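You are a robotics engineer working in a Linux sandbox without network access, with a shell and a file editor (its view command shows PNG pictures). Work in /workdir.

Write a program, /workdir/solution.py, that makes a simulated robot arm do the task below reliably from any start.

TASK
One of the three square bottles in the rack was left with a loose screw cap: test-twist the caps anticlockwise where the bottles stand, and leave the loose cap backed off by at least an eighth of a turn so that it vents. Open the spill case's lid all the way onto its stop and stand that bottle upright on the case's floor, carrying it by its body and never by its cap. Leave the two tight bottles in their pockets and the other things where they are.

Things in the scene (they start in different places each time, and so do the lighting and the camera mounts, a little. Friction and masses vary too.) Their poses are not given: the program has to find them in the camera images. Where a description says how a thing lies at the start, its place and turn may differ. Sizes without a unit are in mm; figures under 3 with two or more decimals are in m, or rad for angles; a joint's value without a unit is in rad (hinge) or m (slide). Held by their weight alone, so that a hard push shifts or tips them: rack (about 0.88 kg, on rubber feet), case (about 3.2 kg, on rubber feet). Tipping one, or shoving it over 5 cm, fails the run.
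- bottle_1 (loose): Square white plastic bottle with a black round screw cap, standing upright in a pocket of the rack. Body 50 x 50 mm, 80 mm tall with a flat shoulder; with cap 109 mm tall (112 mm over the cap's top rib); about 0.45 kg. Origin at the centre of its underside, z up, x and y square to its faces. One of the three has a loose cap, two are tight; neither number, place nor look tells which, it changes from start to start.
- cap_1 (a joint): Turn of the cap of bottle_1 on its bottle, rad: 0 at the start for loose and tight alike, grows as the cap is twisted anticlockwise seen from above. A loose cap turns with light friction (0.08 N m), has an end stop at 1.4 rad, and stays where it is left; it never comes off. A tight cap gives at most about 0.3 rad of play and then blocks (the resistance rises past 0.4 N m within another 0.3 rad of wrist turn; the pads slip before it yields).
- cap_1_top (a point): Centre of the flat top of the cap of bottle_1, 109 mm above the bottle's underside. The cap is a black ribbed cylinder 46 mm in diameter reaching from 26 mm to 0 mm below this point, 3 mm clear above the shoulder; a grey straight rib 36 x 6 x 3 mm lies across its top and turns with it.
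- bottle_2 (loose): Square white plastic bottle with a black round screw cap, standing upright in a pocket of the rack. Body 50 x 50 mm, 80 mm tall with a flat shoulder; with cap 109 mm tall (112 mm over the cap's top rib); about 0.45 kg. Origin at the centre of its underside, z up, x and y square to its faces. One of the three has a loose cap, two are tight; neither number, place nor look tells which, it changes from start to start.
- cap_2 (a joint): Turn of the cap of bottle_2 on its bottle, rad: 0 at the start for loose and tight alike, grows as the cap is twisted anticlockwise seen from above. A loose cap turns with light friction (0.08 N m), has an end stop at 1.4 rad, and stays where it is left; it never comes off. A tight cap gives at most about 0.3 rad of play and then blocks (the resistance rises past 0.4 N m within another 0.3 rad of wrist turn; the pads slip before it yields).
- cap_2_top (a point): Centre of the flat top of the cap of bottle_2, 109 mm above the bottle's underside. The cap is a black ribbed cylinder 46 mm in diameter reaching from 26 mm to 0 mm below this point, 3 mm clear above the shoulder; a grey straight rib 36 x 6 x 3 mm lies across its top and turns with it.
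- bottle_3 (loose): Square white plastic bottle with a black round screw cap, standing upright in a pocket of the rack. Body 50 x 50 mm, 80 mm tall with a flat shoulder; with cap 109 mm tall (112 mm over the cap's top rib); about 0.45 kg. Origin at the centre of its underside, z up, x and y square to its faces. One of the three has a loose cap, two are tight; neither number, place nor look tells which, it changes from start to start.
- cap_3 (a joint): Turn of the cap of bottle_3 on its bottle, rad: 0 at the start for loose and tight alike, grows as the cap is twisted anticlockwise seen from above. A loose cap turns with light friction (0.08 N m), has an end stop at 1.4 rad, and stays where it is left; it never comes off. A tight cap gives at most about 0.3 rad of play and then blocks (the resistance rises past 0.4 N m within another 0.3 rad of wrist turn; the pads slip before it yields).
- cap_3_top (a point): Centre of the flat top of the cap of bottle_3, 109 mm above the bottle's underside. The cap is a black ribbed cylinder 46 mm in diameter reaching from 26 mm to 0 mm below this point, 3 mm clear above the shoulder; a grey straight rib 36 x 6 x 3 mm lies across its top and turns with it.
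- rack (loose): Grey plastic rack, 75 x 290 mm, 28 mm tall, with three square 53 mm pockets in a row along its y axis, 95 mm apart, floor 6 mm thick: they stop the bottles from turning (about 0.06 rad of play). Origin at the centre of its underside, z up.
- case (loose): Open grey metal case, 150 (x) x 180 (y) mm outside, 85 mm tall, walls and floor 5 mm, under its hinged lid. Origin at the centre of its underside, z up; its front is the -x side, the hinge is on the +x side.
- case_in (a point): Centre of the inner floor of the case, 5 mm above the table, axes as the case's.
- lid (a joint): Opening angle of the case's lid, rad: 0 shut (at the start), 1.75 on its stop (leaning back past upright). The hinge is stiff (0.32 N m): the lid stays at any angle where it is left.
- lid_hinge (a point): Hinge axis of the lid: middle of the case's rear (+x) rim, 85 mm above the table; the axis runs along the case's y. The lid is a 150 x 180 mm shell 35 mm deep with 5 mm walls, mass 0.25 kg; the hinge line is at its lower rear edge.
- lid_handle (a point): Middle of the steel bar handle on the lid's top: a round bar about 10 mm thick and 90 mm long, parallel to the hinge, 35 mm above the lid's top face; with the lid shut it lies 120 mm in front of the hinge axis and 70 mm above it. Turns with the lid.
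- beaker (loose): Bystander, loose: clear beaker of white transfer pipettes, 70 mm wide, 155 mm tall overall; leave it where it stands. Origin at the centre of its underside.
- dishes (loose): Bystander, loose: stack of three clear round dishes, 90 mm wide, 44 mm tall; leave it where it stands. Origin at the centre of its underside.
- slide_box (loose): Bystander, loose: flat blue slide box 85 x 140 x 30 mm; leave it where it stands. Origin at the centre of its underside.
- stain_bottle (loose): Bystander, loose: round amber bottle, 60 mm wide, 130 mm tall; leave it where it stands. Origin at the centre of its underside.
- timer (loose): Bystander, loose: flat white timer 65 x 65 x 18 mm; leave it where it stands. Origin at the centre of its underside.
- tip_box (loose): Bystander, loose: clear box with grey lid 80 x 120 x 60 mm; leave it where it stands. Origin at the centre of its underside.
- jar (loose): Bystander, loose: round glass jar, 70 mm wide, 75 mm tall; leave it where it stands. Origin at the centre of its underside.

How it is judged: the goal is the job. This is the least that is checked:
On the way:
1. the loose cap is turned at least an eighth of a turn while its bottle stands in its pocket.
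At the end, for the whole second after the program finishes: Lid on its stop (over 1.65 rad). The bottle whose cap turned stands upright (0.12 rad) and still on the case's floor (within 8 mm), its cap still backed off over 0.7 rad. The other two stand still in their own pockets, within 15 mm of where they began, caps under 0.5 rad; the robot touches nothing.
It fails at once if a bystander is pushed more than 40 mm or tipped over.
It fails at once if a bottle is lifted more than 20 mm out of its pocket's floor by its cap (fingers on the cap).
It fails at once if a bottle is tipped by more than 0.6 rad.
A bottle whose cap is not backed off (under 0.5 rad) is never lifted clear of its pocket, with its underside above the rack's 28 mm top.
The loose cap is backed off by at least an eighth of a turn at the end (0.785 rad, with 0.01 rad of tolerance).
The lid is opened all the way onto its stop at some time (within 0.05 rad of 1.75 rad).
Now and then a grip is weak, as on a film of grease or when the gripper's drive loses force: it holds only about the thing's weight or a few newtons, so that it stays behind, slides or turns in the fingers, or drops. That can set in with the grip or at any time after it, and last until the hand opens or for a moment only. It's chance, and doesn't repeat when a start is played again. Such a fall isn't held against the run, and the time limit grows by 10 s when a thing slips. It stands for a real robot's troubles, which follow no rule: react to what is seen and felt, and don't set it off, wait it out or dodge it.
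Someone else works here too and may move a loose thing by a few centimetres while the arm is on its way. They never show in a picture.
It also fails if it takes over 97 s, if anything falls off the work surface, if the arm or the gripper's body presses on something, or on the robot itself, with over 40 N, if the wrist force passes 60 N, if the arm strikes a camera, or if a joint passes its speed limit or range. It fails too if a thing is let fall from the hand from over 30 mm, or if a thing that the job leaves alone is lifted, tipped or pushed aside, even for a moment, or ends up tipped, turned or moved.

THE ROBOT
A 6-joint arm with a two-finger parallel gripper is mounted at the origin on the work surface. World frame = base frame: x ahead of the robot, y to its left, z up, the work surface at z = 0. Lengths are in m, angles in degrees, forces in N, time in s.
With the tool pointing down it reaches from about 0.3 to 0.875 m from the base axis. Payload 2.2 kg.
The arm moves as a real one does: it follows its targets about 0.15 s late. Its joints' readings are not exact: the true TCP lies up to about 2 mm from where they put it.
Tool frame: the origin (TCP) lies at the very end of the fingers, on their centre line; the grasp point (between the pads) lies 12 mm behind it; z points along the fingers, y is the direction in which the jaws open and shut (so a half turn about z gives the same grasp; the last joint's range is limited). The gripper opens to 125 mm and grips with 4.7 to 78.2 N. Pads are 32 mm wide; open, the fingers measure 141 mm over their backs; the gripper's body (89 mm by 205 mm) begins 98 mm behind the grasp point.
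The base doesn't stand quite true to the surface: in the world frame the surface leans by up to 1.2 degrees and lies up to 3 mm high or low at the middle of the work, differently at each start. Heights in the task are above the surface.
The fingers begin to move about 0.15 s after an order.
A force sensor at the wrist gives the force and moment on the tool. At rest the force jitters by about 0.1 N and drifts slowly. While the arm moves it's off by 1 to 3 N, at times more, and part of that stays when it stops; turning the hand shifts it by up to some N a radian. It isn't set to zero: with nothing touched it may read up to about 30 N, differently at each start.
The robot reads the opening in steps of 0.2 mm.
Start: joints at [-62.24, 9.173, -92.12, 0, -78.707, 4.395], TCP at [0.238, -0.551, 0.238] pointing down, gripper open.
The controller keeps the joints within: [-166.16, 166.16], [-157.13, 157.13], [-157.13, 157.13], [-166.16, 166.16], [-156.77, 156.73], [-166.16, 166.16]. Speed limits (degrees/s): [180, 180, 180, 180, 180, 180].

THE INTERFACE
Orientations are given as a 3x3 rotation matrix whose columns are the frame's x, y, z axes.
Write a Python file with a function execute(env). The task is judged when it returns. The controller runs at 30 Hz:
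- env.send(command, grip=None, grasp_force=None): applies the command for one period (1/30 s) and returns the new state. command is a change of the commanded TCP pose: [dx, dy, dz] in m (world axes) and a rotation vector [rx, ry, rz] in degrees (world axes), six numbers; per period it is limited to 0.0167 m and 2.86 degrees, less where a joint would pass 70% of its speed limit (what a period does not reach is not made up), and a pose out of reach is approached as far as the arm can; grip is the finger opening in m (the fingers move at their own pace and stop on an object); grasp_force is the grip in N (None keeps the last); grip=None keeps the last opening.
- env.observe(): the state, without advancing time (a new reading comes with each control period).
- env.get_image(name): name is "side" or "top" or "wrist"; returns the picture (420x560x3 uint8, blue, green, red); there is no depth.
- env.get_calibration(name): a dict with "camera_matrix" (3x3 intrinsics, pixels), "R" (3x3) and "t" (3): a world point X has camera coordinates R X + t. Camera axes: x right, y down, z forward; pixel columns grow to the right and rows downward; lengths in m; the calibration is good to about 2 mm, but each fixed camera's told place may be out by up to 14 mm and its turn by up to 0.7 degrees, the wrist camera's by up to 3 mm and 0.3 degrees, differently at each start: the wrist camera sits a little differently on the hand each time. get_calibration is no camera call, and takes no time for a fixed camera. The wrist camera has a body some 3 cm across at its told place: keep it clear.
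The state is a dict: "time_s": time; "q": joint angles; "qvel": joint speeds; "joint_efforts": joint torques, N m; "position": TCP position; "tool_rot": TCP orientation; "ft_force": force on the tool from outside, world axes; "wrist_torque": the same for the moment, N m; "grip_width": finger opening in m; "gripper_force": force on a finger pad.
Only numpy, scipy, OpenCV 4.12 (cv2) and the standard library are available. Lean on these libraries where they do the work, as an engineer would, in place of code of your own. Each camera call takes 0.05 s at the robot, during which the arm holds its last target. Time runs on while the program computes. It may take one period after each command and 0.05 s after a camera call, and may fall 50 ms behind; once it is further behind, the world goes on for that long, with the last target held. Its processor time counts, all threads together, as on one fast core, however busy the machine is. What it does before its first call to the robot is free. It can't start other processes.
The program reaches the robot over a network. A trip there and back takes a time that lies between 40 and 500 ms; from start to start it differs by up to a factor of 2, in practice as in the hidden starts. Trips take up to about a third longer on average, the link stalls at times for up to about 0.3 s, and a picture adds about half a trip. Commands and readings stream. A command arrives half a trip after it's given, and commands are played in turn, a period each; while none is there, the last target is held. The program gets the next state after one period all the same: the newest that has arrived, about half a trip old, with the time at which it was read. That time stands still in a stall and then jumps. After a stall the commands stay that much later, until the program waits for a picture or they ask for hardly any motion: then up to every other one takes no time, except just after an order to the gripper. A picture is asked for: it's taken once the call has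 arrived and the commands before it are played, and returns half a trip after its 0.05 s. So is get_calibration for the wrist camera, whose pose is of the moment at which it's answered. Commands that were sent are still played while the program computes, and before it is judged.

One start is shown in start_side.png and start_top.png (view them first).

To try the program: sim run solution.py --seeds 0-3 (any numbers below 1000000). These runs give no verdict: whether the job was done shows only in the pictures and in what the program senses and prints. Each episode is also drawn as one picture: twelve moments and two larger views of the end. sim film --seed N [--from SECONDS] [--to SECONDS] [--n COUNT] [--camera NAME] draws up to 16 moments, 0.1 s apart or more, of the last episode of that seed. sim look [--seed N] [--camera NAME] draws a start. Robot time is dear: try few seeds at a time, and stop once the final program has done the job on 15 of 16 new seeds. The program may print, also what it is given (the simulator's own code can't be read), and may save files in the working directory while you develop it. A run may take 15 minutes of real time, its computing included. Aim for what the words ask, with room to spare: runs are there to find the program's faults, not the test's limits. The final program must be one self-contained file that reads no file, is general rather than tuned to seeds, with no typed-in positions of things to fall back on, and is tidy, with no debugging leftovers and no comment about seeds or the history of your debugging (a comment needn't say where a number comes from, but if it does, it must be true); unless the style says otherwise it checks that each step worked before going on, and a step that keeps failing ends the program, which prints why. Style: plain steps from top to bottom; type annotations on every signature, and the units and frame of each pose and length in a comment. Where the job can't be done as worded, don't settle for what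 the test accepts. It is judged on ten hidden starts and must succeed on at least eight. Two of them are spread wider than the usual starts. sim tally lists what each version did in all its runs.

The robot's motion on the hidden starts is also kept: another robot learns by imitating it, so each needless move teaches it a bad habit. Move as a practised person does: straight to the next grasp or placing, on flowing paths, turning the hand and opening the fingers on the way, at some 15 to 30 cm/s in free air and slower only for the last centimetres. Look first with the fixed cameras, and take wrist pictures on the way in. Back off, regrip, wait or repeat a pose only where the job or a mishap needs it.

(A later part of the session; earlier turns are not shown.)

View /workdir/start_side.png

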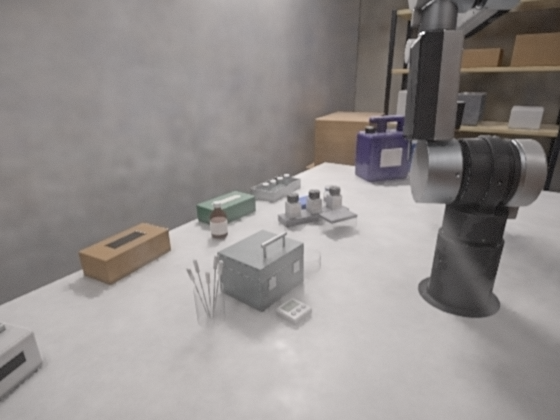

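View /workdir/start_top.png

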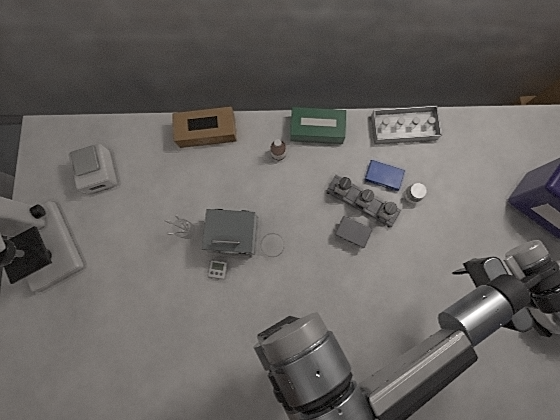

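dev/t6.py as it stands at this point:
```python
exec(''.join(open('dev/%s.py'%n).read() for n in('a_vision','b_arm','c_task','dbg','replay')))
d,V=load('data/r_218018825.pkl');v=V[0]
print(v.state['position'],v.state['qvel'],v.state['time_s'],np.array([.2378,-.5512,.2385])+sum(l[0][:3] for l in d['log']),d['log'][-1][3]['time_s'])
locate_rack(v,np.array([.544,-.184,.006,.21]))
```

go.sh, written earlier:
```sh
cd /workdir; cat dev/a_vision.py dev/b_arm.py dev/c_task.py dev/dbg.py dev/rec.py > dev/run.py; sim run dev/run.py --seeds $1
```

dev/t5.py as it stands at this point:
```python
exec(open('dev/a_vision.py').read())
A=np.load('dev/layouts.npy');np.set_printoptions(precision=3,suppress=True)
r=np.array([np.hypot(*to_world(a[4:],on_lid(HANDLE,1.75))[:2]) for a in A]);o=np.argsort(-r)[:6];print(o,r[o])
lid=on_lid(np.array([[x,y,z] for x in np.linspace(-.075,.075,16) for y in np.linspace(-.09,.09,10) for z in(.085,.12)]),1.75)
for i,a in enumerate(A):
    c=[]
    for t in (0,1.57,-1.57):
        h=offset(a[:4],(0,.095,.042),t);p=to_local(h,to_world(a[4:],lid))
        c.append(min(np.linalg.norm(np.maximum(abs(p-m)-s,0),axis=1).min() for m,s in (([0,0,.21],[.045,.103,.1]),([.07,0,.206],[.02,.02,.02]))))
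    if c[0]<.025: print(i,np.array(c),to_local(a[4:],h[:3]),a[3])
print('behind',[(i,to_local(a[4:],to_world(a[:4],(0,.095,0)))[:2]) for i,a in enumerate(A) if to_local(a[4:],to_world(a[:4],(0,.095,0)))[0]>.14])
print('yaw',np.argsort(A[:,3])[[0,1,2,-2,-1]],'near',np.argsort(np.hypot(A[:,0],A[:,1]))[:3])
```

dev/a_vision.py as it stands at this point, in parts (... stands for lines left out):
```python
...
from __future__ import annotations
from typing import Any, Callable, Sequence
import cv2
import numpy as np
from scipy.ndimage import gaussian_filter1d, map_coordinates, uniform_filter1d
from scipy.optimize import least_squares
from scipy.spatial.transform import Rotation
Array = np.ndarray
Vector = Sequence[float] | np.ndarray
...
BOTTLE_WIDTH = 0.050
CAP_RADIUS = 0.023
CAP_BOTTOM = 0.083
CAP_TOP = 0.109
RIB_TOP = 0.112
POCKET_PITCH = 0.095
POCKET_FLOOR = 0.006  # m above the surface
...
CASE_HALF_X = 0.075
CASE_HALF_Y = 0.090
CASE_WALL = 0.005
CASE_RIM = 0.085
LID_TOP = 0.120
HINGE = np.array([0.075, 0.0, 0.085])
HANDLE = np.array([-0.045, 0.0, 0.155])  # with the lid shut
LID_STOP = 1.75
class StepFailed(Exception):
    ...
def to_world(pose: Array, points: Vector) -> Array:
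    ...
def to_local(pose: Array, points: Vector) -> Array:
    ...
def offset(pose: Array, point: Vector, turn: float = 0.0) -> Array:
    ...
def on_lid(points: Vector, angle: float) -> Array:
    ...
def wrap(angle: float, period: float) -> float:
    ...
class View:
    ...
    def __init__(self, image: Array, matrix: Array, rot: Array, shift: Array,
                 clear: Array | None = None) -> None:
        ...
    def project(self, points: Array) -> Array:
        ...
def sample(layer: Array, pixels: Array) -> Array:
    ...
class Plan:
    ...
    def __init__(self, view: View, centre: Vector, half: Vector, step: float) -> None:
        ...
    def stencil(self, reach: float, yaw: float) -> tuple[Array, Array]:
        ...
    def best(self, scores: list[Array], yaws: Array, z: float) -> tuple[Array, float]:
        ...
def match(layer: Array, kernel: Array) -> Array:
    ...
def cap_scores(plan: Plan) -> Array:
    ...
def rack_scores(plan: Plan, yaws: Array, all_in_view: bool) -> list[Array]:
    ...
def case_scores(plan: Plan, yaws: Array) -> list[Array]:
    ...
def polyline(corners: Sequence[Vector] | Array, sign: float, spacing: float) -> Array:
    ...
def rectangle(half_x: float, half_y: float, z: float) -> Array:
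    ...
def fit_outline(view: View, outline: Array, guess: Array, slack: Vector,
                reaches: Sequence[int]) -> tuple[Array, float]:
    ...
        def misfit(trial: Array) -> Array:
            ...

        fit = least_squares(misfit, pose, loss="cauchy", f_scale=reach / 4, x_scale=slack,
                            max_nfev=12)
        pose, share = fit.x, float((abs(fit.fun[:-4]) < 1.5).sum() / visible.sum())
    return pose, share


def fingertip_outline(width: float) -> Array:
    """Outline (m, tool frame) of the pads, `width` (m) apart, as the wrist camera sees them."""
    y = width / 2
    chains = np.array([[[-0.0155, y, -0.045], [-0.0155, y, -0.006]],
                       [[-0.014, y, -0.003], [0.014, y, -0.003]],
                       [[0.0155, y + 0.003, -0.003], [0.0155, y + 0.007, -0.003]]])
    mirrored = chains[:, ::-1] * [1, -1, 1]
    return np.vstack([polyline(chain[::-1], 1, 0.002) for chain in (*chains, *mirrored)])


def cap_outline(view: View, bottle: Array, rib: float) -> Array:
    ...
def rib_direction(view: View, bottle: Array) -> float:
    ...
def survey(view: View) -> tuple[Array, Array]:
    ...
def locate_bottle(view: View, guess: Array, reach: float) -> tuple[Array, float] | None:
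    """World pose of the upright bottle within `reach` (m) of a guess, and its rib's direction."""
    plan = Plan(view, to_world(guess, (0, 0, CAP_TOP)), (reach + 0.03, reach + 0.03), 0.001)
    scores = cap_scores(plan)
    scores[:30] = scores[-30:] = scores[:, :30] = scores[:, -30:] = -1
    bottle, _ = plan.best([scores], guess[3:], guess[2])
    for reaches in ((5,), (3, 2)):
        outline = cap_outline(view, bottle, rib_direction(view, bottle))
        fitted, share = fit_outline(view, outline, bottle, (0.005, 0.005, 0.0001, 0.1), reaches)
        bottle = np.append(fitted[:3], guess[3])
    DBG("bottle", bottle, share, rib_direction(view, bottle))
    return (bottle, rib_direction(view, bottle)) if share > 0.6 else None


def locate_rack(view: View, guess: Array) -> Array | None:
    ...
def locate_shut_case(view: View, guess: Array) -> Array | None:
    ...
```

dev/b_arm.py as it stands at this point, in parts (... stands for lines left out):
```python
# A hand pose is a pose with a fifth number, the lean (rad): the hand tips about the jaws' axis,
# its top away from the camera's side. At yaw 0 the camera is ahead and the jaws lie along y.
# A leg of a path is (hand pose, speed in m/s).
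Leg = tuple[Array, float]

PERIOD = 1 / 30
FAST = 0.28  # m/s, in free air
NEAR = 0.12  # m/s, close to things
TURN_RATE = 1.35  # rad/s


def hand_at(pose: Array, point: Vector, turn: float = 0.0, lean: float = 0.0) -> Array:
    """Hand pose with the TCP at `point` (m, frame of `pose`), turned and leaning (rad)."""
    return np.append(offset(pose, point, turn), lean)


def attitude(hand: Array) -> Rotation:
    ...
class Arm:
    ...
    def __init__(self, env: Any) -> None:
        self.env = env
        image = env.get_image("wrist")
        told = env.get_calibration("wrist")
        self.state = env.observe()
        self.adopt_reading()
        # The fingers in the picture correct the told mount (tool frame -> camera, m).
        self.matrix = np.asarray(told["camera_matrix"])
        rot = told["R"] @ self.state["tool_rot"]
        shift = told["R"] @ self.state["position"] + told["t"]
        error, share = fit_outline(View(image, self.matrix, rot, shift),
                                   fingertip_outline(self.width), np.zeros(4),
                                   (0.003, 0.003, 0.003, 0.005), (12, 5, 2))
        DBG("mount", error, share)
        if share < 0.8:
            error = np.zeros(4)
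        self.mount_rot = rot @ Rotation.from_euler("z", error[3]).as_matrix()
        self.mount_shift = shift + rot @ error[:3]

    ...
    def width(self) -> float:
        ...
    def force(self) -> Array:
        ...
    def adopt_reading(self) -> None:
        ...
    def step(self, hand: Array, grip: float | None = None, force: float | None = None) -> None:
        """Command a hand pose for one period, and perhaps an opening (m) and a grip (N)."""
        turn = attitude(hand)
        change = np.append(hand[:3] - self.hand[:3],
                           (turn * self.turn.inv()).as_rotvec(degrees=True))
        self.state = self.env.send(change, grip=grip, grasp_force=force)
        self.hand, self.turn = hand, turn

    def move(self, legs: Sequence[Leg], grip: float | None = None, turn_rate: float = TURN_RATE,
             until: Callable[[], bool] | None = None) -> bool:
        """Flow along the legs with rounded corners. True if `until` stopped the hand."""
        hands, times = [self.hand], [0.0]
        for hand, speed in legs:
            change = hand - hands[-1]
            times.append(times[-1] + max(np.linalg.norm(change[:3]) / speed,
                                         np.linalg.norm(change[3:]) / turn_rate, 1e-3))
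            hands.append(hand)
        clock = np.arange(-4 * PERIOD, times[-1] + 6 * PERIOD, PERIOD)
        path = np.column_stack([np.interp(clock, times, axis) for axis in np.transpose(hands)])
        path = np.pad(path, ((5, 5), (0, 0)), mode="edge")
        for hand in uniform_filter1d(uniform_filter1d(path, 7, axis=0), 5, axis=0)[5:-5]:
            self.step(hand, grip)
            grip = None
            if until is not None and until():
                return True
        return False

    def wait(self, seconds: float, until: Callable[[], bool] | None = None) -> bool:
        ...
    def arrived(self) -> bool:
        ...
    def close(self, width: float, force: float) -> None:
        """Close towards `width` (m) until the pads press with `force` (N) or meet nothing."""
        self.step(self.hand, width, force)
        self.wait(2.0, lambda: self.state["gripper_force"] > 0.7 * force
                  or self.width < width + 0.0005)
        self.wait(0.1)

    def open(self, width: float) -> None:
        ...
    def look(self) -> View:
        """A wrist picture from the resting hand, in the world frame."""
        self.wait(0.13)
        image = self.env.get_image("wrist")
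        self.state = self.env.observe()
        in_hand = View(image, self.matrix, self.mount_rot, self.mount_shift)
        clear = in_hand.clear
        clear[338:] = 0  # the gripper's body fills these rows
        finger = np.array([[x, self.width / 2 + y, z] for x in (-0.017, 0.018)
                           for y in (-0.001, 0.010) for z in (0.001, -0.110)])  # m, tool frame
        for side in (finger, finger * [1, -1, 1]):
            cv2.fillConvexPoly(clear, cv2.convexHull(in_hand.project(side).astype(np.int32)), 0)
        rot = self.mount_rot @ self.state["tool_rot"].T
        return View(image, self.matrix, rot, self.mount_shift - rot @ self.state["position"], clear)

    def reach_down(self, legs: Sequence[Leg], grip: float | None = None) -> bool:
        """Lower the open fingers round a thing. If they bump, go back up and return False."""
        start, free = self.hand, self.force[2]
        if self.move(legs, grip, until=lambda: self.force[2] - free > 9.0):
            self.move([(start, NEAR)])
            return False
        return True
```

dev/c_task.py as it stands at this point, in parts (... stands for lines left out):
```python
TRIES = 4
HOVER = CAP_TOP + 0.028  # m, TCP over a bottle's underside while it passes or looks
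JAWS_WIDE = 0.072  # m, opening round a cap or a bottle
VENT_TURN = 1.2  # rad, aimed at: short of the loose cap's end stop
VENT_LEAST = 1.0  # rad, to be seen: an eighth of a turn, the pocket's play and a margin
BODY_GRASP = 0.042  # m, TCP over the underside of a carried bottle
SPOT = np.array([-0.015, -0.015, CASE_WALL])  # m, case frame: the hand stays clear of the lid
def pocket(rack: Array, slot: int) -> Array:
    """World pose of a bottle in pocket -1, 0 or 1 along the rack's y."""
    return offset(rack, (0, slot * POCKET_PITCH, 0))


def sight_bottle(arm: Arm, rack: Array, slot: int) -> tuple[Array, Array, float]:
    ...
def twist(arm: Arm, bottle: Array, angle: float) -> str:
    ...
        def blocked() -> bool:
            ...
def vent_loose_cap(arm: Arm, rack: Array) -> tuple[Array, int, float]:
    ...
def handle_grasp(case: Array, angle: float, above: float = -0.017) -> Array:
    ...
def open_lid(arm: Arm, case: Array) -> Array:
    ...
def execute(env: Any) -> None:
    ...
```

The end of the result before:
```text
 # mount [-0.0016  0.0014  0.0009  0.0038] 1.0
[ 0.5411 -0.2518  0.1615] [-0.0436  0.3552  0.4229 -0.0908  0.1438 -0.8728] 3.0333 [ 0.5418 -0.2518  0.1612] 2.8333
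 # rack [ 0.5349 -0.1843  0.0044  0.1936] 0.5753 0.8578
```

```bash
cd /workdir; bash dev/go.sh 2; python3 dev/plot.py $(ls -t data/r_* | head -1)
```

View /workdir/m.png

View /workdir/m2.png

```text
seed 2: ran (39.84 s, 0.47 s of it while the program computed)
  peaks (forces smoothed over 0.04 s; joint_speed as a share of its limit): {'wrist_N': 22.86, 'joint_speed': 0.49}
  printed:
     # survey [ 0.544  -0.184   0.006   0.2094] 1.156 [0.556  0.284  0.     0.1396] 0.6469
     # mount [-0.0016  0.0014  0.0009  0.0037] 1.0
     # rack [ 0.5349 -0.1843  0.0047  0.1934] 0.7452 0.9472
     # bottle [ 0.5532 -0.2775  0.0047  0.1934] 0.9583 0.1833
     # cap grip 4.7083 0.0461 12.0026
     # blocked 6.1417
     # bottle [ 0.5343 -0.1823  0.0047  0.1934] 0.9519 0.1833
     # cap grip 8.8583 0.0463 12.0003
     # blocked 10.0917
     # bottle [ 0.516  -0.0898  0.0047  0.1934] 0.9808 0.1833
     # cap grip 12.7583 0.0463 12.0023
     # free 15.05
     # bottle [ 0.5173 -0.0907  0.0047  0.1934] 0.8942 1.3875
     # turned 1.2043
     # case [0.5406 0.2807 0.0047 0.1429] 0.4983 0.9167
     # handle 19.5833 0.0106
     # nominal 22.8417 0.0106
     # bottle [ 0.5172 -0.0918  0.0047  0.1934] 0.9712 1.3875
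     # body 30.0083 0.0498 39.9393
     # down 36.7417 -0.0004
     # bottle [0.5267 0.2628 0.0097 0.1429] 0.9519 1.309
    LOG /workdir/data/r_218498183.pkl
seed 2 drawn, picture: /workdir/pics/film_6_2.png
1 run
```

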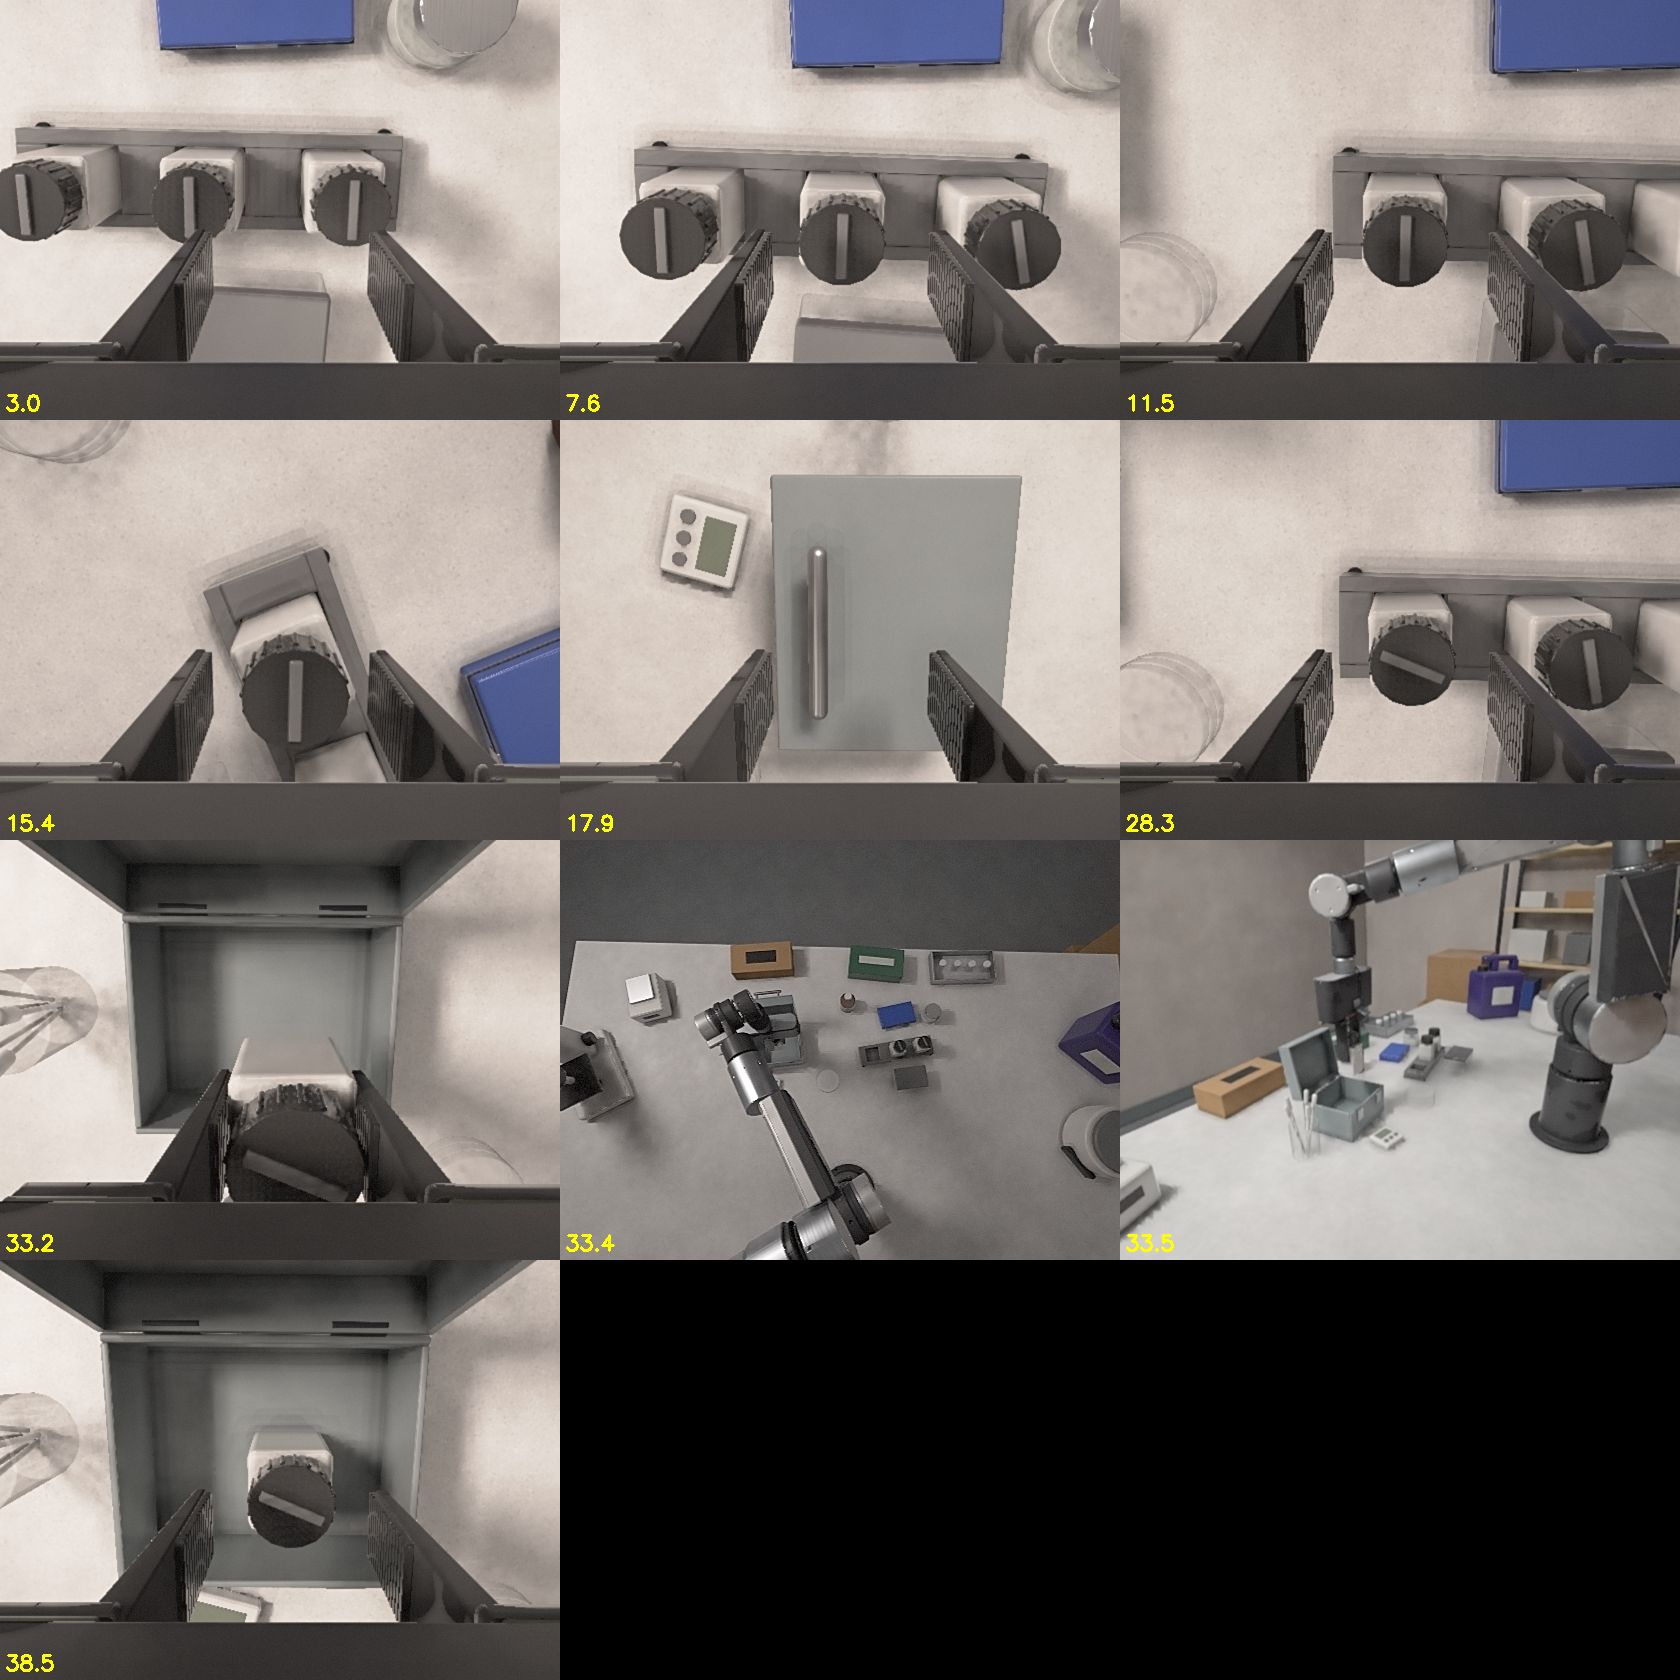

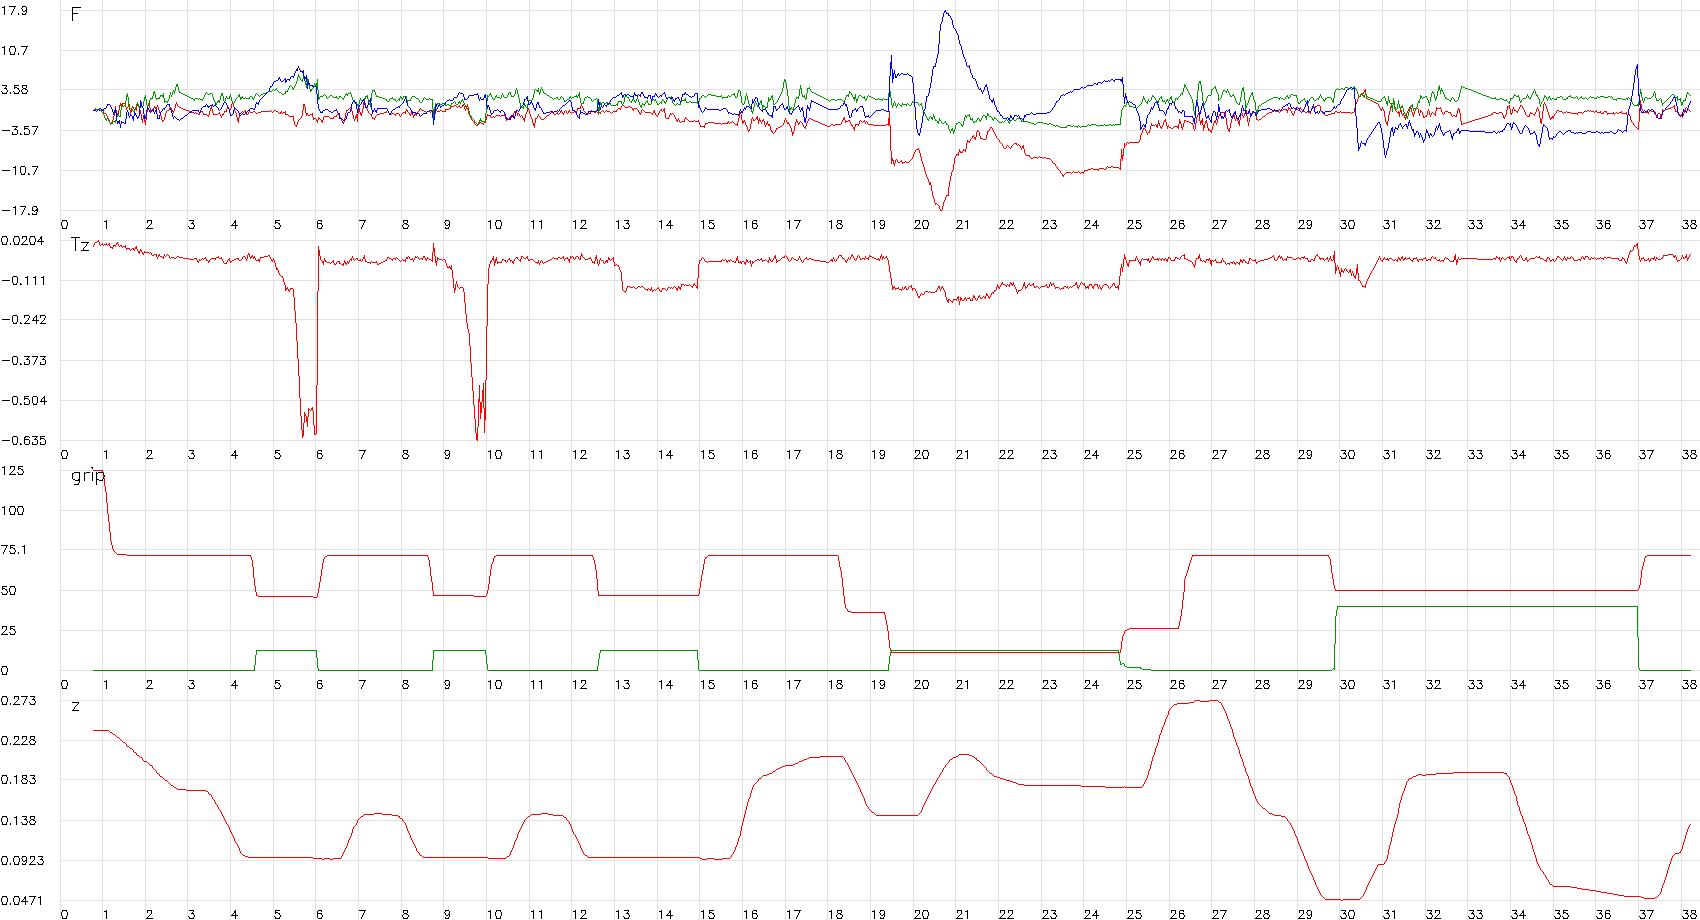

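```bash
cd /workdir; python3 - <<'E'
s=open('dev/a_vision.py').read()
s=s.replace('''def fingertip_outline(''','''def edge_support(view: View, outlines: Array) -> Array:
    """How well each of a stack of outlines (m, world) lies on the picture's edges, 0 to 1."""
    smooth = cv2.GaussianBlur(view.grey, (0, 0), 1.5)
    slope = (cv2.Sobel(smooth, -1, 1, 0) + 1j * cv2.Sobel(smooth, -1, 0, 1)) / 8
    slope *= view.clear / (abs(slope) + 3.0)
    pixels = view.project(outlines[..., :3])
    along = (view.project(outlines[..., 3:6]) - pixels) @ [1, 1j]
    across = (sample(slope, pixels) * np.conj(along) / abs(along)).imag
    sign = outlines[..., 6]
    return np.where(sign == 0, abs(across), sign * across).mean(axis=-1)


def placed(outline: Array, pose: Array) -> Array:
    """An outline (m) in the frame of `pose` -> world frame."""
    return np.hstack([to_world(pose, outline[:, :3]), to_world(pose, outline[:, 3:6]),
                      outline[:, 6:]])


def shifted(outline: Array, shifts: Array) -> Array:
    """A stack of copies of an outline, one for each shift (m)."""
    return outline + np.hstack([shifts, shifts, 0 * shifts[:, :1]])[:, None]


def fingertip_outline(''')
s+='''

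def locate_open_case(view: View, guess: Array) -> Array | None:
    """World pose of the open case, by its rim and the lid's, from a wrist picture."""
    rim = rectangle(CASE_HALF_X, CASE_HALF_Y, CASE_RIM)
    lid = on_lid(rim, LID_STOP)
    outline = np.vstack([polyline([lid[1], *rim[:4], lid[2]], 0, 0.005),
                         polyline(rim[3:], 0, 0.015)])
    slack = (0.01, 0.01, 0.0001, 0.1)
    case, share = fit_outline(view, outline, guess, slack, (6, 3))
    DBG("open case", case, share)
    if share < 0.75:
        steps = np.arange(-0.06, 0.061, 0.003)
        shifts = np.array([[x, y, 0] for x in steps for y in steps])
        turned = [guess + [0, 0, 0, turn] for turn in np.radians(np.arange(-15, 16, 2.5))]
        scores = np.array([edge_support(view, shifted(placed(outline[::2], pose), shifts))
                           for pose in turned])
        k, j = np.unravel_index(scores.argmax(), scores.shape)
        case, share = fit_outline(view, outline, turned[k] + [*shifts[j], 0], slack, (6, 3))
        DBG("open case search", case, share)
    return case if share > 0.55 else None


def lid_angle(view: View, case: Array) -> float:
    """How far (rad) the lid of a case of known pose stands open."""
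    top = rectangle(CASE_HALF_X, CASE_HALF_Y, LID_TOP)
    lip = rectangle(CASE_HALF_X, CASE_HALF_Y, CASE_RIM)
    angles = np.arange(0, LID_STOP + 0.001, 0.01)
    outlines = []
    for angle in angles:
        bar = on_lid(HANDLE, angle)
        chains = [on_lid(top[:4], angle), on_lid(lip[:4], angle),
                  *([bar + [x, -0.04, 0], bar + [x, 0.04, 0]] for x in (-0.005, 0.005))]
        outlines.append(placed(np.vstack([polyline(c, 0, 0.005) for c in chains]), case))
    return float(angles[edge_support(view, np.array(outlines)).argmax()])


def sag(view: View, bottle: Array, rib: float) -> float:
    """How far (m) a held bottle has slid down from a world pose; `rib` as in cap_outline."""
    drops = np.arange(-0.004, 0.042, 0.001)
    poses = [bottle - [0, 0, drop, 0] for drop in drops]
    outlines = np.array([placed(cap_outline(view, pose, rib), pose) for pose in poses])
    DBG("sag", drops[edge_support(view, outlines).argmax()], edge_support(view, outlines).max())
    return float(drops[edge_support(view, outlines).argmax()])
'''
open('dev/a_vision.py','w').write(s)
s=open('dev/b_arm.py').read()
s=s.replace("        self.wait(0.13)\n","        self.wait(0.35, self.arrived)\n")
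s=s.replace('''        self.wait(0.1)

    def open''','''        self.wait(2 * PERIOD)

    def open''')
s=s.replace('''    def reach_down(''','''    def raised(self, z: float) -> Array:
        """The present hand pose, lifted to the world height `z` (m) if it is lower."""
        return np.maximum(self.hand, [-np.inf, -np.inf, z, -np.inf, -np.inf])

    def reach_down(''')
s=s.replace('''If they bump, go back up and return False."""
        start, free = self.hand, self.force[2]
        if self.move(legs, grip, until=lambda: self.force[2] - free > 9.0):
            self.move([(start, NEAR)])
            return False
        return True
''','''If they bump, draw back and return False."""
        free = self.force[2]
        if self.move(legs, grip, until=lambda: self.force[2] - free > BUMP):
            self.draw_back()
            return False
        return True

    def draw_back(self) -> None:
        """After a bump, bring the target back over the hand at once, to take off the load."""
        z = self.state["position"][2] + 0.005
        while self.hand[2] < z:
            self.step(self.hand + [0, 0, 0.008, 0, 0])
''')
s=s.replace("TURN_RATE = 1.35  # rad/s\n","TURN_RATE = 1.35  # rad/s\nBUMP = 9.0  # N, more than the force sensor errs while the arm moves\n")
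open('dev/b_arm.py','w').write(s)
E
cat > dev/c_task.py <<'E'


# ---------------------------------------------------------------- step 1: the caps

TRIES = 4
HOVER = CAP_TOP + 0.028  # m, TCP over a bottle's underside while it passes or looks
JAWS_WIDE = 0.072  # m, opening round a cap or a bottle
TIGHT_MOMENT = 0.22  # N m, between a loose cap's friction and the slip of the pads
VENT_TURN = 1.2  # rad, aimed at: short of the loose cap's end stop
VENT_LEAST = 1.0  # rad, to be seen: an eighth of a turn, the pocket's play and a margin


def pocket(rack: Array, slot: int) -> Array:
    """World pose of a bottle in pocket -1, 0 or 1 along the rack's y."""
    return offset(rack, (0, slot * POCKET_PITCH, 0))


def sight_rack(arm: Arm, view: View, guess: Array) -> tuple[Array, View]:
    """World pose of the rack, and the picture it is in: from higher up if `view` won't do."""
    rack = locate_rack(view, guess)
    if rack is None:
        print("The rack is not in view: looking from higher up.")
        overview = hand_at(guess, (-0.02, 0, 0.26))
        arm.move([(arm.raised(overview[2]), FAST), (overview, FAST)])
        view = arm.look()
        rack = locate_rack(view, guess)
    if rack is None:
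        raise StepFailed("the wrist camera does not find the rack")
    return rack, view


def sight_bottle(arm: Arm, view: View, rack: Array, slot: int) -> tuple[Array, Array, float]:
    """World poses of the rack and of the bottle in a pocket, and its rib's direction (rad)."""
    found = locate_bottle(view, pocket(rack, slot), 0.006)
    if found is None:
        print("The rack has been moved.")
        rack, view = sight_rack(arm, view, rack)
        found = locate_bottle(view, pocket(rack, slot), 0.006)
    if found is None:
        raise StepFailed("the wrist camera does not find the bottle in its pocket")
    return rack, *found


def grip_cap(arm: Arm, bottle: Array) -> bool:
    """Take hold of the cap of the bottle at a world pose, lightly enough to slip on a tight one."""
    if not arm.reach_down([(hand_at(bottle, (0, 0, CAP_TOP + 0.022)), BRISK),
                           (hand_at(bottle, (0, 0, CAP_TOP - 0.019)), NEAR)]):
        return False
    arm.close(0.036, 11.0)
    DBG("cap grip", arm.state["time_s"], arm.width, arm.state["gripper_force"])
    return abs(arm.width - 2 * CAP_RADIUS) < 0.003


def twist_blocks(arm: Arm, angle: float) -> bool:
    """Twist the held cap anticlockwise by `angle` (rad). True if it blocks on the way."""
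    moments = [arm.state["wrist_torque"][2]]  # N m, about world z

    def blocked() -> bool:
        moments.append(arm.state["wrist_torque"][2])
        return moments[0] - max(moments[-2:]) > TIGHT_MOMENT

    return arm.move([(arm.hand + [0, 0, 0, angle, 0], NEAR)], turn_rate=0.85, until=blocked)


def vent_loose_cap(arm: Arm, rack: Array) -> tuple[Array, int, float]:
    """Test the caps in turn and leave the loose one backed off.

    Returns the rack's world pose, the loose cap's pocket and its rib's turn from the rack (rad).
    """
    arm.move([(hand_at(rack, (-0.02, -0.055, 0.165)), FAST)], grip=JAWS_WIDE)
    view = arm.look()
    arm.adopt_reading()
    rack, view = sight_rack(arm, view, rack)
    for slot in (-1, 0, 1):
        rib_at_first = None
        for _ in range(TRIES):
            if view is None:
                over = hand_at(pocket(rack, slot), (0, 0, HOVER))
                arm.move([(arm.raised(over[2]), BRISK), (over, FAST)])
                view = arm.look()
            rack, bottle, rib = sight_bottle(arm, view, rack, slot)
            view = None
            if rib_at_first is None:
                rib_at_first = rib - rack[3]
            turned = wrap(rib - rack[3] - rib_at_first - 0.7, np.pi) + 0.7
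            if not grip_cap(arm, bottle):
                print("The fingers missed the cap.")
                arm.open(JAWS_WIDE)
                continue
            blocked = twist_blocks(arm, VENT_TURN - turned)
            DBG("blocked", blocked, arm.hand[3] - bottle[3])
            arm.open(JAWS_WIDE)
            if blocked and turned < 0.6:
                print(f"Cap {slot + 2} from the right is tight.")
                break
            found = locate_bottle(arm.look(), bottle, 0.006)
            if found is not None:
                turned = wrap(found[1] - rack[3] - rib_at_first - 0.7, np.pi) + 0.7
            if turned > VENT_LEAST:
                print(f"Cap {slot + 2} from the right is loose: backed off by {turned:.2f} rad.")
                return rack, slot, rib_at_first + turned
            print(f"The pads slipped: the cap has turned only {turned:.2f} rad.")
        else:
            raise StepFailed("a cap neither turns nor blocks")
    raise StepFailed("all three caps are tight")


# ---------------------------------------------------------------- step 2: the lid

OVER_LID = 0.265  # m, case frame: a TCP height that clears the lid at any angle
JAWS_NARROW = 0.028  # m, opening round the handle that fits beside the raised lid


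def at_handle(case: Array, angle: float, rise: float = 0.0) -> Array:
    """Hand pose that holds the handle of the lid at `angle` (rad), or is `rise` (m) over that.

    The hand stays upright and the bar turns between the pads. Until the bar passes over the
    hinge the hand gains a little on it, so that it rolls on the pad that pushes it.
    """
    depth = np.interp(angle, (0.0, 1.0), (0.022, 0.014))  # m, fingertips below the bar
    return hand_at(case, on_lid(HANDLE, angle) + [0, 0, rise - depth], np.pi / 2)


def swing_lid(arm: Arm, case: Array, start: float) -> bool:
    """Swing the held handle back from `start` (rad). True once the lid is felt on its stop."""
    drags: list[float] = []  # N, against the swing
    hinge_drags: list[float] = []  # N, the same well short of the stop
    free = arm.free_force
    shut = np.arctan2(HANDLE[0] - HINGE[0], HANDLE[2] - HINGE[2])  # rad, handle from upright

    def held() -> bool:
        return 0.007 < arm.width < 0.014

    def lost_or_on_stop() -> bool:
        x, _, z = to_local(case, arm.state["position"]) + [0, 0, 0.014] - HINGE
        angle = np.arctan2(x, z) - shut
        onward = (to_world(case, (z, 0, -x)) - case[:3]) / np.hypot(x, z)
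        drags.append((free - arm.force) @ onward)
        if 1.2 < angle < LID_STOP - 0.06:
            hinge_drags.append(drags[-1])
        hinge_drag = np.median(hinge_drags) if len(hinge_drags) > 10 else 2.5
        return not held() or (angle > LID_STOP - 0.06 and min(drags[-3:]) > hinge_drag + 3.5)

    if not held():
        return False
    legs = [(at_handle(case, angle), np.interp(angle, (1.5, LID_STOP), (0.14, 0.02)))
            for angle in np.linspace(start, max(start, LID_STOP - 0.01), 40)[1:]]
    stopped = arm.move([*legs, (at_handle(case, LID_STOP + 0.06), 0.005)], until=lost_or_on_stop)
    DBG("swing", arm.state["time_s"], stopped, arm.width, to_local(case, arm.state["position"]) - on_lid(HANDLE, 1.75), np.median(hinge_drags or [0]), drags[-1])
    return stopped and held()


def open_lid(arm: Arm, case: Array) -> Array:
    """Open the lid onto its stop and let go of it. Returns the case's world pose."""
    over = at_handle(case, 0.0, 0.08)
    arm.move([(arm.raised(case[2] + 0.18), BRISK), (over, FAST)])
    angle, swung = 0.0, False
    for _ in range(TRIES):
        view = arm.look()
        if swung:
            angle = lid_angle(view, case)
            DBG("lid angle", angle)
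        found = case if angle > 0.03 else locate_shut_case(view, case)
        if found is not None:
            case = found
            legs = [(at_handle(case, angle, 0.045 if angle < 0.5 else 0.07), BRISK),
                    (at_handle(case, angle), NEAR)]
            if arm.reach_down(legs, grip=JAWS_NARROW if swung else 0.040):
                arm.close(0.0, 9.0)
                on_stop, swung = swing_lid(arm, case, angle), True
                arm.open(JAWS_NARROW)
                if on_stop:
                    print("The lid is on its stop.")
                    return case
        print("The handle was missed or lost: looking again.")
        overview = hand_at(case, (0.02, 0, OVER_LID), np.pi / 2)
        arm.move([(arm.raised(overview[2]), BRISK), (overview, FAST)])
    raise StepFailed("the lid does not open onto its stop")


# ---------------------------------------------------------------- step 3: the bottle

BODY_GRASP = 0.042  # m, TCP over the underside of the carried bottle
CARRY = 0.145  # m, by which it is lifted: over the other bottles and the case's wall
SPOT = np.array([-0.015, -0.015, CASE_WALL])  # m, case frame: the hand stays clear of the lid
BESIDE_LID = 0.16  # m, case frame: a |y| at which fingers and bottle pass the open lid


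def body_grasp(bottle: Array, case: Array) -> tuple[float, float]:
    """Turn and lean (rad) of the plainest grasp of the body that keeps the hand off the lid."""
    lid = [[x, y, z] for x in np.linspace(-CASE_HALF_X, CASE_HALF_X, 16)
           for y in np.linspace(-CASE_HALF_Y, CASE_HALF_Y, 19) for z in (CASE_RIM, LID_TOP)]
    lid += [HANDLE + [0, y, 0] for y in (-0.05, 0, 0.05)]
    lid = to_world(case, on_lid(np.array(lid), LID_STOP))
    # The gripper's body and the camera, as boxes: centres and half sizes, m, tool frame.
    centres = np.array([[0, 0, -0.21], [0.07, 0, -0.206]])
    halves = np.array([[0.045, 0.103, 0.10], [0.02, 0.02, 0.02]])

    def clearance(grasp: tuple[float, float]) -> float:
        hand = hand_at(bottle, (0, 0, BODY_GRASP), *grasp)
        points = attitude(hand).inv().apply(lid - hand[:3])[:, None]
        gap = np.linalg.norm(np.maximum(abs(points - centres) - halves, 0), axis=2).min()
        return min(gap, 0.015)

    return max([(0.0, 0.0), (np.pi / 2, 0.0), (0.0, 0.3), (np.pi / 2, 0.3)], key=clearance)


def round_the_lid(case: Array, start: Array, end: Array) -> list[Array]:
    """Hand poses from `start`, beside the case, to `end`, over it, that pass the open lid."""
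    here, there = to_local(case, start[:3]), to_local(case, end[:3])
    hands = []
    for x in (0.15, 0.02):  # m, case frame: just behind the lid and just before it
        if here[0] > x:
            share = (here[0] - x) / (here[0] - there[0])
            _, y, z = here + share * (there - here)
            if abs(y) < BESIDE_LID:
                place = to_world(case, (x, np.copysign(BESIDE_LID, here[1]), z))
                hands.append(np.append(place, (start + share * (end - start))[3:]))
    return [*hands, end]


def leave_handle(arm: Arm, case: Array, over: Array) -> None:
    """Go up from the handle and across the lid to the hand pose `over`."""
    up = arm.raised(case[2] + OVER_LID)
    share = min(1.0, BESIDE_LID / abs(to_local(case, over[:3])[1]))
    past = up + share * (over - up) * [1, 1, 0, 1, 1]
    arm.move([(up, BRISK), (past, FAST), (over + [0, 0, 0.015, 0, 0], FAST), (over, BRISK)],
             grip=JAWS_WIDE, grip_leg=2)


def dropped(arm: Arm) -> bool:
    """Whether the bottle's body has left the closed fingers."""
    return arm.width < BOTTLE_WIDTH - 0.0013


def carry(arm: Arm, bottle: Array, grasp: tuple[float, float], case: Array) -> bool:
    """Grip the bottle at a world pose by its body and bring it over the case."""
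    if not arm.reach_down([(hand_at(bottle, (0, 0, HOVER - 0.005), *grasp), BRISK),
                           (hand_at(bottle, (0, 0, BODY_GRASP), *grasp), NEAR)]):
        return False
    arm.close(BOTTLE_WIDTH - 0.002, 20.0)  # wider than the cap, which so is never held
    DBG("body", arm.state["time_s"], arm.width, arm.state["gripper_force"], grasp)
    if dropped(arm) or arm.width > BOTTLE_WIDTH + 0.003:
        return False
    out = hand_at(bottle, (0, 0, BODY_GRASP + 0.025), *grasp)
    up = hand_at(bottle, (0, 0, BODY_GRASP + CARRY), *grasp)
    over = hand_at(case, SPOT + [0, 0, BODY_GRASP + CARRY], 0.0, grasp[1])
    legs = [(out, 0.08), (up, BRISK), *((hand, FAST) for hand in round_the_lid(case, up, over))]
    return not arm.move(legs, until=lambda: dropped(arm))


def set_down(arm: Arm, case: Array, slid: float) -> bool:
    """Lower the bottle, which has slid by `slid` (m), until the case's floor takes its weight."""
    floor = hand_at(case, SPOT + [0, 0, BODY_GRASP + slid], 0.0, arm.hand[4])
    hanging = arm.force[2]
    lift = np.array([0, 0, 1, 0, 0])

    def height() -> float:
        return arm.state["position"][2] - floor[2]

    def landed() -> bool:
        return dropped(arm) or arm.force[2] - hanging > (3.5 if height() < 0.006 else BUMP)

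    legs = [(floor + (CASE_RIM + 0.02) * lift, BRISK), (floor + 0.03 * lift, BRISK),
            (floor + 0.005 * lift, 0.08), (floor - (0.008 + slid) * lift, 0.014)]
    touched = arm.move(legs, until=landed)
    DBG("down", arm.state["time_s"], touched, height())
    if height() > 0.006:
        arm.draw_back()
    return touched and height() < 0.04


def bottle_into_case(arm: Arm, rack: Array, slot: int, rib_turn: float, case: Array) -> None:
    """Stand the vented bottle in the open case; its rib is turned `rib_turn` (rad) from its x."""
    grasp = body_grasp(pocket(rack, slot), case)
    leave_handle(arm, case, hand_at(pocket(rack, slot), (0, 0, HOVER), *grasp))
    for _ in range(TRIES):
        rack, bottle, rib = sight_bottle(arm, arm.look(), rack, slot)
        if abs(wrap(rib - rack[3] - rib_turn, np.pi)) > 0.3:
            raise StepFailed("the bottle in the pocket does not show the vented cap")
        grasp = body_grasp(bottle, case)
        if carry(arm, bottle, grasp, case):
            break
        print("The bottle did not come along.")
        arm.open(JAWS_WIDE)
        over = hand_at(bottle, (0, 0, HOVER), *grasp)
        arm.move([(arm.raised(over[2]), BRISK), (over, FAST)])
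    else:
        raise StepFailed("the bottle does not stay in the fingers")
    view = arm.look()
    held = np.append(arm.hand[:3] - [0, 0, BODY_GRASP], arm.hand[3] - grasp[0])
    slid = sag(view, held, held[3] + rib - bottle[3])
    case = locate_open_case(view, case)
    if case is None:
        raise StepFailed("the wrist camera does not find the open case")
    if not set_down(arm, case, slid):
        raise StepFailed("the bottle does not reach the case's floor")
    arm.open(JAWS_WIDE)
    arm.move([(arm.raised(case[2] + CASE_WALL + HOVER), BRISK)])
    if locate_bottle(arm.look(), offset(case, SPOT), 0.03) is None:
        raise StepFailed("the bottle does not stand upright in the case")
    print("The bottle stands in the case.")


def execute(env: Any) -> None:
    """Do the job, or print why it cannot be finished."""
    try:
        told = env.get_calibration("top")
        rack, case = survey(View(env.get_image("top"), told["camera_matrix"], told["R"], told["t"]))
        arm = Arm(env)
        rack, slot, rib_turn = vent_loose_cap(arm, rack)
        case = open_lid(arm, case)
        bottle_into_case(arm, rack, slot, rib_turn, case)
    except StepFailed as reason:
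        print(f"Stopped: {reason}.")
E
python3 - <<'E'
s=open('dev/b_arm.py').read()
s=s.replace("NEAR = 0.12","BRISK = 0.18  # m/s, up from and down to things\nNEAR = 0.12")
s=s.replace('''grip: float | None = None, turn_rate: float = TURN_RATE,
             until: Callable[[], bool] | None = None) -> bool:
        """Flow along the legs with rounded corners. True if `until` stopped the hand."""''','''grip: float | None = None, grip_leg: int = 0,
             turn_rate: float = TURN_RATE, until: Callable[[], bool] | None = None) -> bool:
        """Flow along the legs with rounded corners. True if `until` stopped the hand.

        The fingers go to the opening `grip` (m) as the leg with the index `grip_leg` begins.
        """''')
s=s.replace('''        for hand in uniform_filter1d(uniform_filter1d(path, 7, axis=0), 5, axis=0)[5:-5]:
            self.step(hand, grip)
            grip = None
''','''        path = uniform_filter1d(uniform_filter1d(path, 7, axis=0), 5, axis=0)[5:-5]
        grip_at = np.searchsorted(clock, times[grip_leg]) if grip_leg else 0
        for index, hand in enumerate(path):
            self.step(hand, grip if index == grip_at else None)
''')
s=s.replace("        self.step(self.hand, width, force)\n","        self.step(self.hand, width, force)\n        self.wait(0.15)\n        self.free_force = self.force\n")
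s=s.replace("        self.adopt_reading()\n        #","        self.free_force = self.force  # N, the reading just before the fingers last closed\n        self.adopt_reading()\n        #")
open('dev/b_arm.py','w').write(s)
s=open('dev/a_vision.py').read()
s=s.replace("    return (bottle, rib_direction(view, bottle)) if share > 0.6 else None","    if share < 0.7 or abs(bottle - guess).max() > reach + 0.002:\n        return None\n    return bottle, rib_direction(view, bottle)")
open('dev/a_vision.py','w').write(s)
E
cat > dev/t6.py <<'E'
exec(''.join(open('dev/%s.py'%n).read() for n in('a_vision','b_arm','c_task','dbg','replay')))
d,V=load('data/r_218498183.pkl');c=np.array([0.5406,0.2807,0.0047,0.1429])
for e in ([0,0,0,0],[.03,0,0,0],[-.03,0,0,0],[.01,0,0,0],[.02,-.03,0,.1]):
    t=time.process_time();locate_open_case(V[6],c+e);print(time.process_time()-t)
locate_open_case(V[7],c)
t=time.process_time();print(lid_angle(V[4],c),time.process_time()-t)
h=np.r_[V[6].state['position']-[0,0,.042],c[3]]
for dz in (0,.01,.03): t=time.process_time();sag(V[6],h+[0,0,dz,0],c[3]+1.2);print(time.process_time()-t)
b=np.array([ 0.5343,-0.1823,0.0047,0.1934])
for e in ([.015,0],[.03,0],[0,.02],[0,.04],[-.02,.02],[-.03,0]): print(locate_bottle(V[1],b+[*e,0,0],.006))
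A=np.load('dev/layouts.npy')
print([(i,body_grasp(pocket(a[:4],1),a[4:])) for i,a in enumerate(A) if any(body_grasp(pocket(a[:4],1),a[4:]))])
E
python3 dev/t6.py
```

```text
 # mount [-0.0016  0.0014  0.0009  0.0037] 1.0
 # open case [0.5389 0.2812 0.0047 0.1358] 0.9008
0.017637971999999946
 # open case [0.5711 0.2816 0.0047 0.1425] 0.6481
 # open case search [0.5389 0.2812 0.0047 0.1358] 0.9008
0.563788567
 # open case [0.5117 0.2774 0.0038 0.1476] 0.4662
 # open case search [0.5389 0.2812 0.0047 0.1358] 0.9008
0.6362241259999999
 # open case [0.5505 0.2788 0.0047 0.1449] 0.5935
 # open case search [0.5389 0.2812 0.0047 0.136 ] 0.8931
0.5770805429999997
 # open case [0.5578 0.2496 0.0047 0.2335] 0.5417
 # open case search [0.5397 0.2774 0.0047 0.1549] 0.6923
0.572900416
 # open case [0.5395 0.2798 0.0047 0.1486] 0.9138
0.0 0.07907680900000003
 # sag -0.004 0.2451
0.08496901000000001
 # sag 0.006 0.2451
0.08757301800000006
 # sag 0.026 0.2451
0.08298234700000018
 # bottle [ 0.5417 -0.1809  0.0047  0.1934] 0.5192 0.1833
None
 # bottle [ 0.5643 -0.184   0.0047  0.1934] 0.5192 1.5708
None
 # bottle [ 0.5355 -0.1671  0.0047  0.1934] 0.4021 0.4974
None
 # bottle [ 0.5398 -0.1444  0.0047  0.1934] 0.3418 2.042
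None
 # bottle [ 0.5209 -0.1593  0.0047  0.1934] 0.3718 2.6442
None
 # bottle [ 0.5092 -0.1801  0.0047  0.1934] 0.5962 1.6493
None
[(27, (1.5707963267948966, 0.0)), (52, (1.5707963267948966, 0.3)), (61, (1.5707963267948966, 0.3)), (91, (1.5707963267948966, 0.0))]
```

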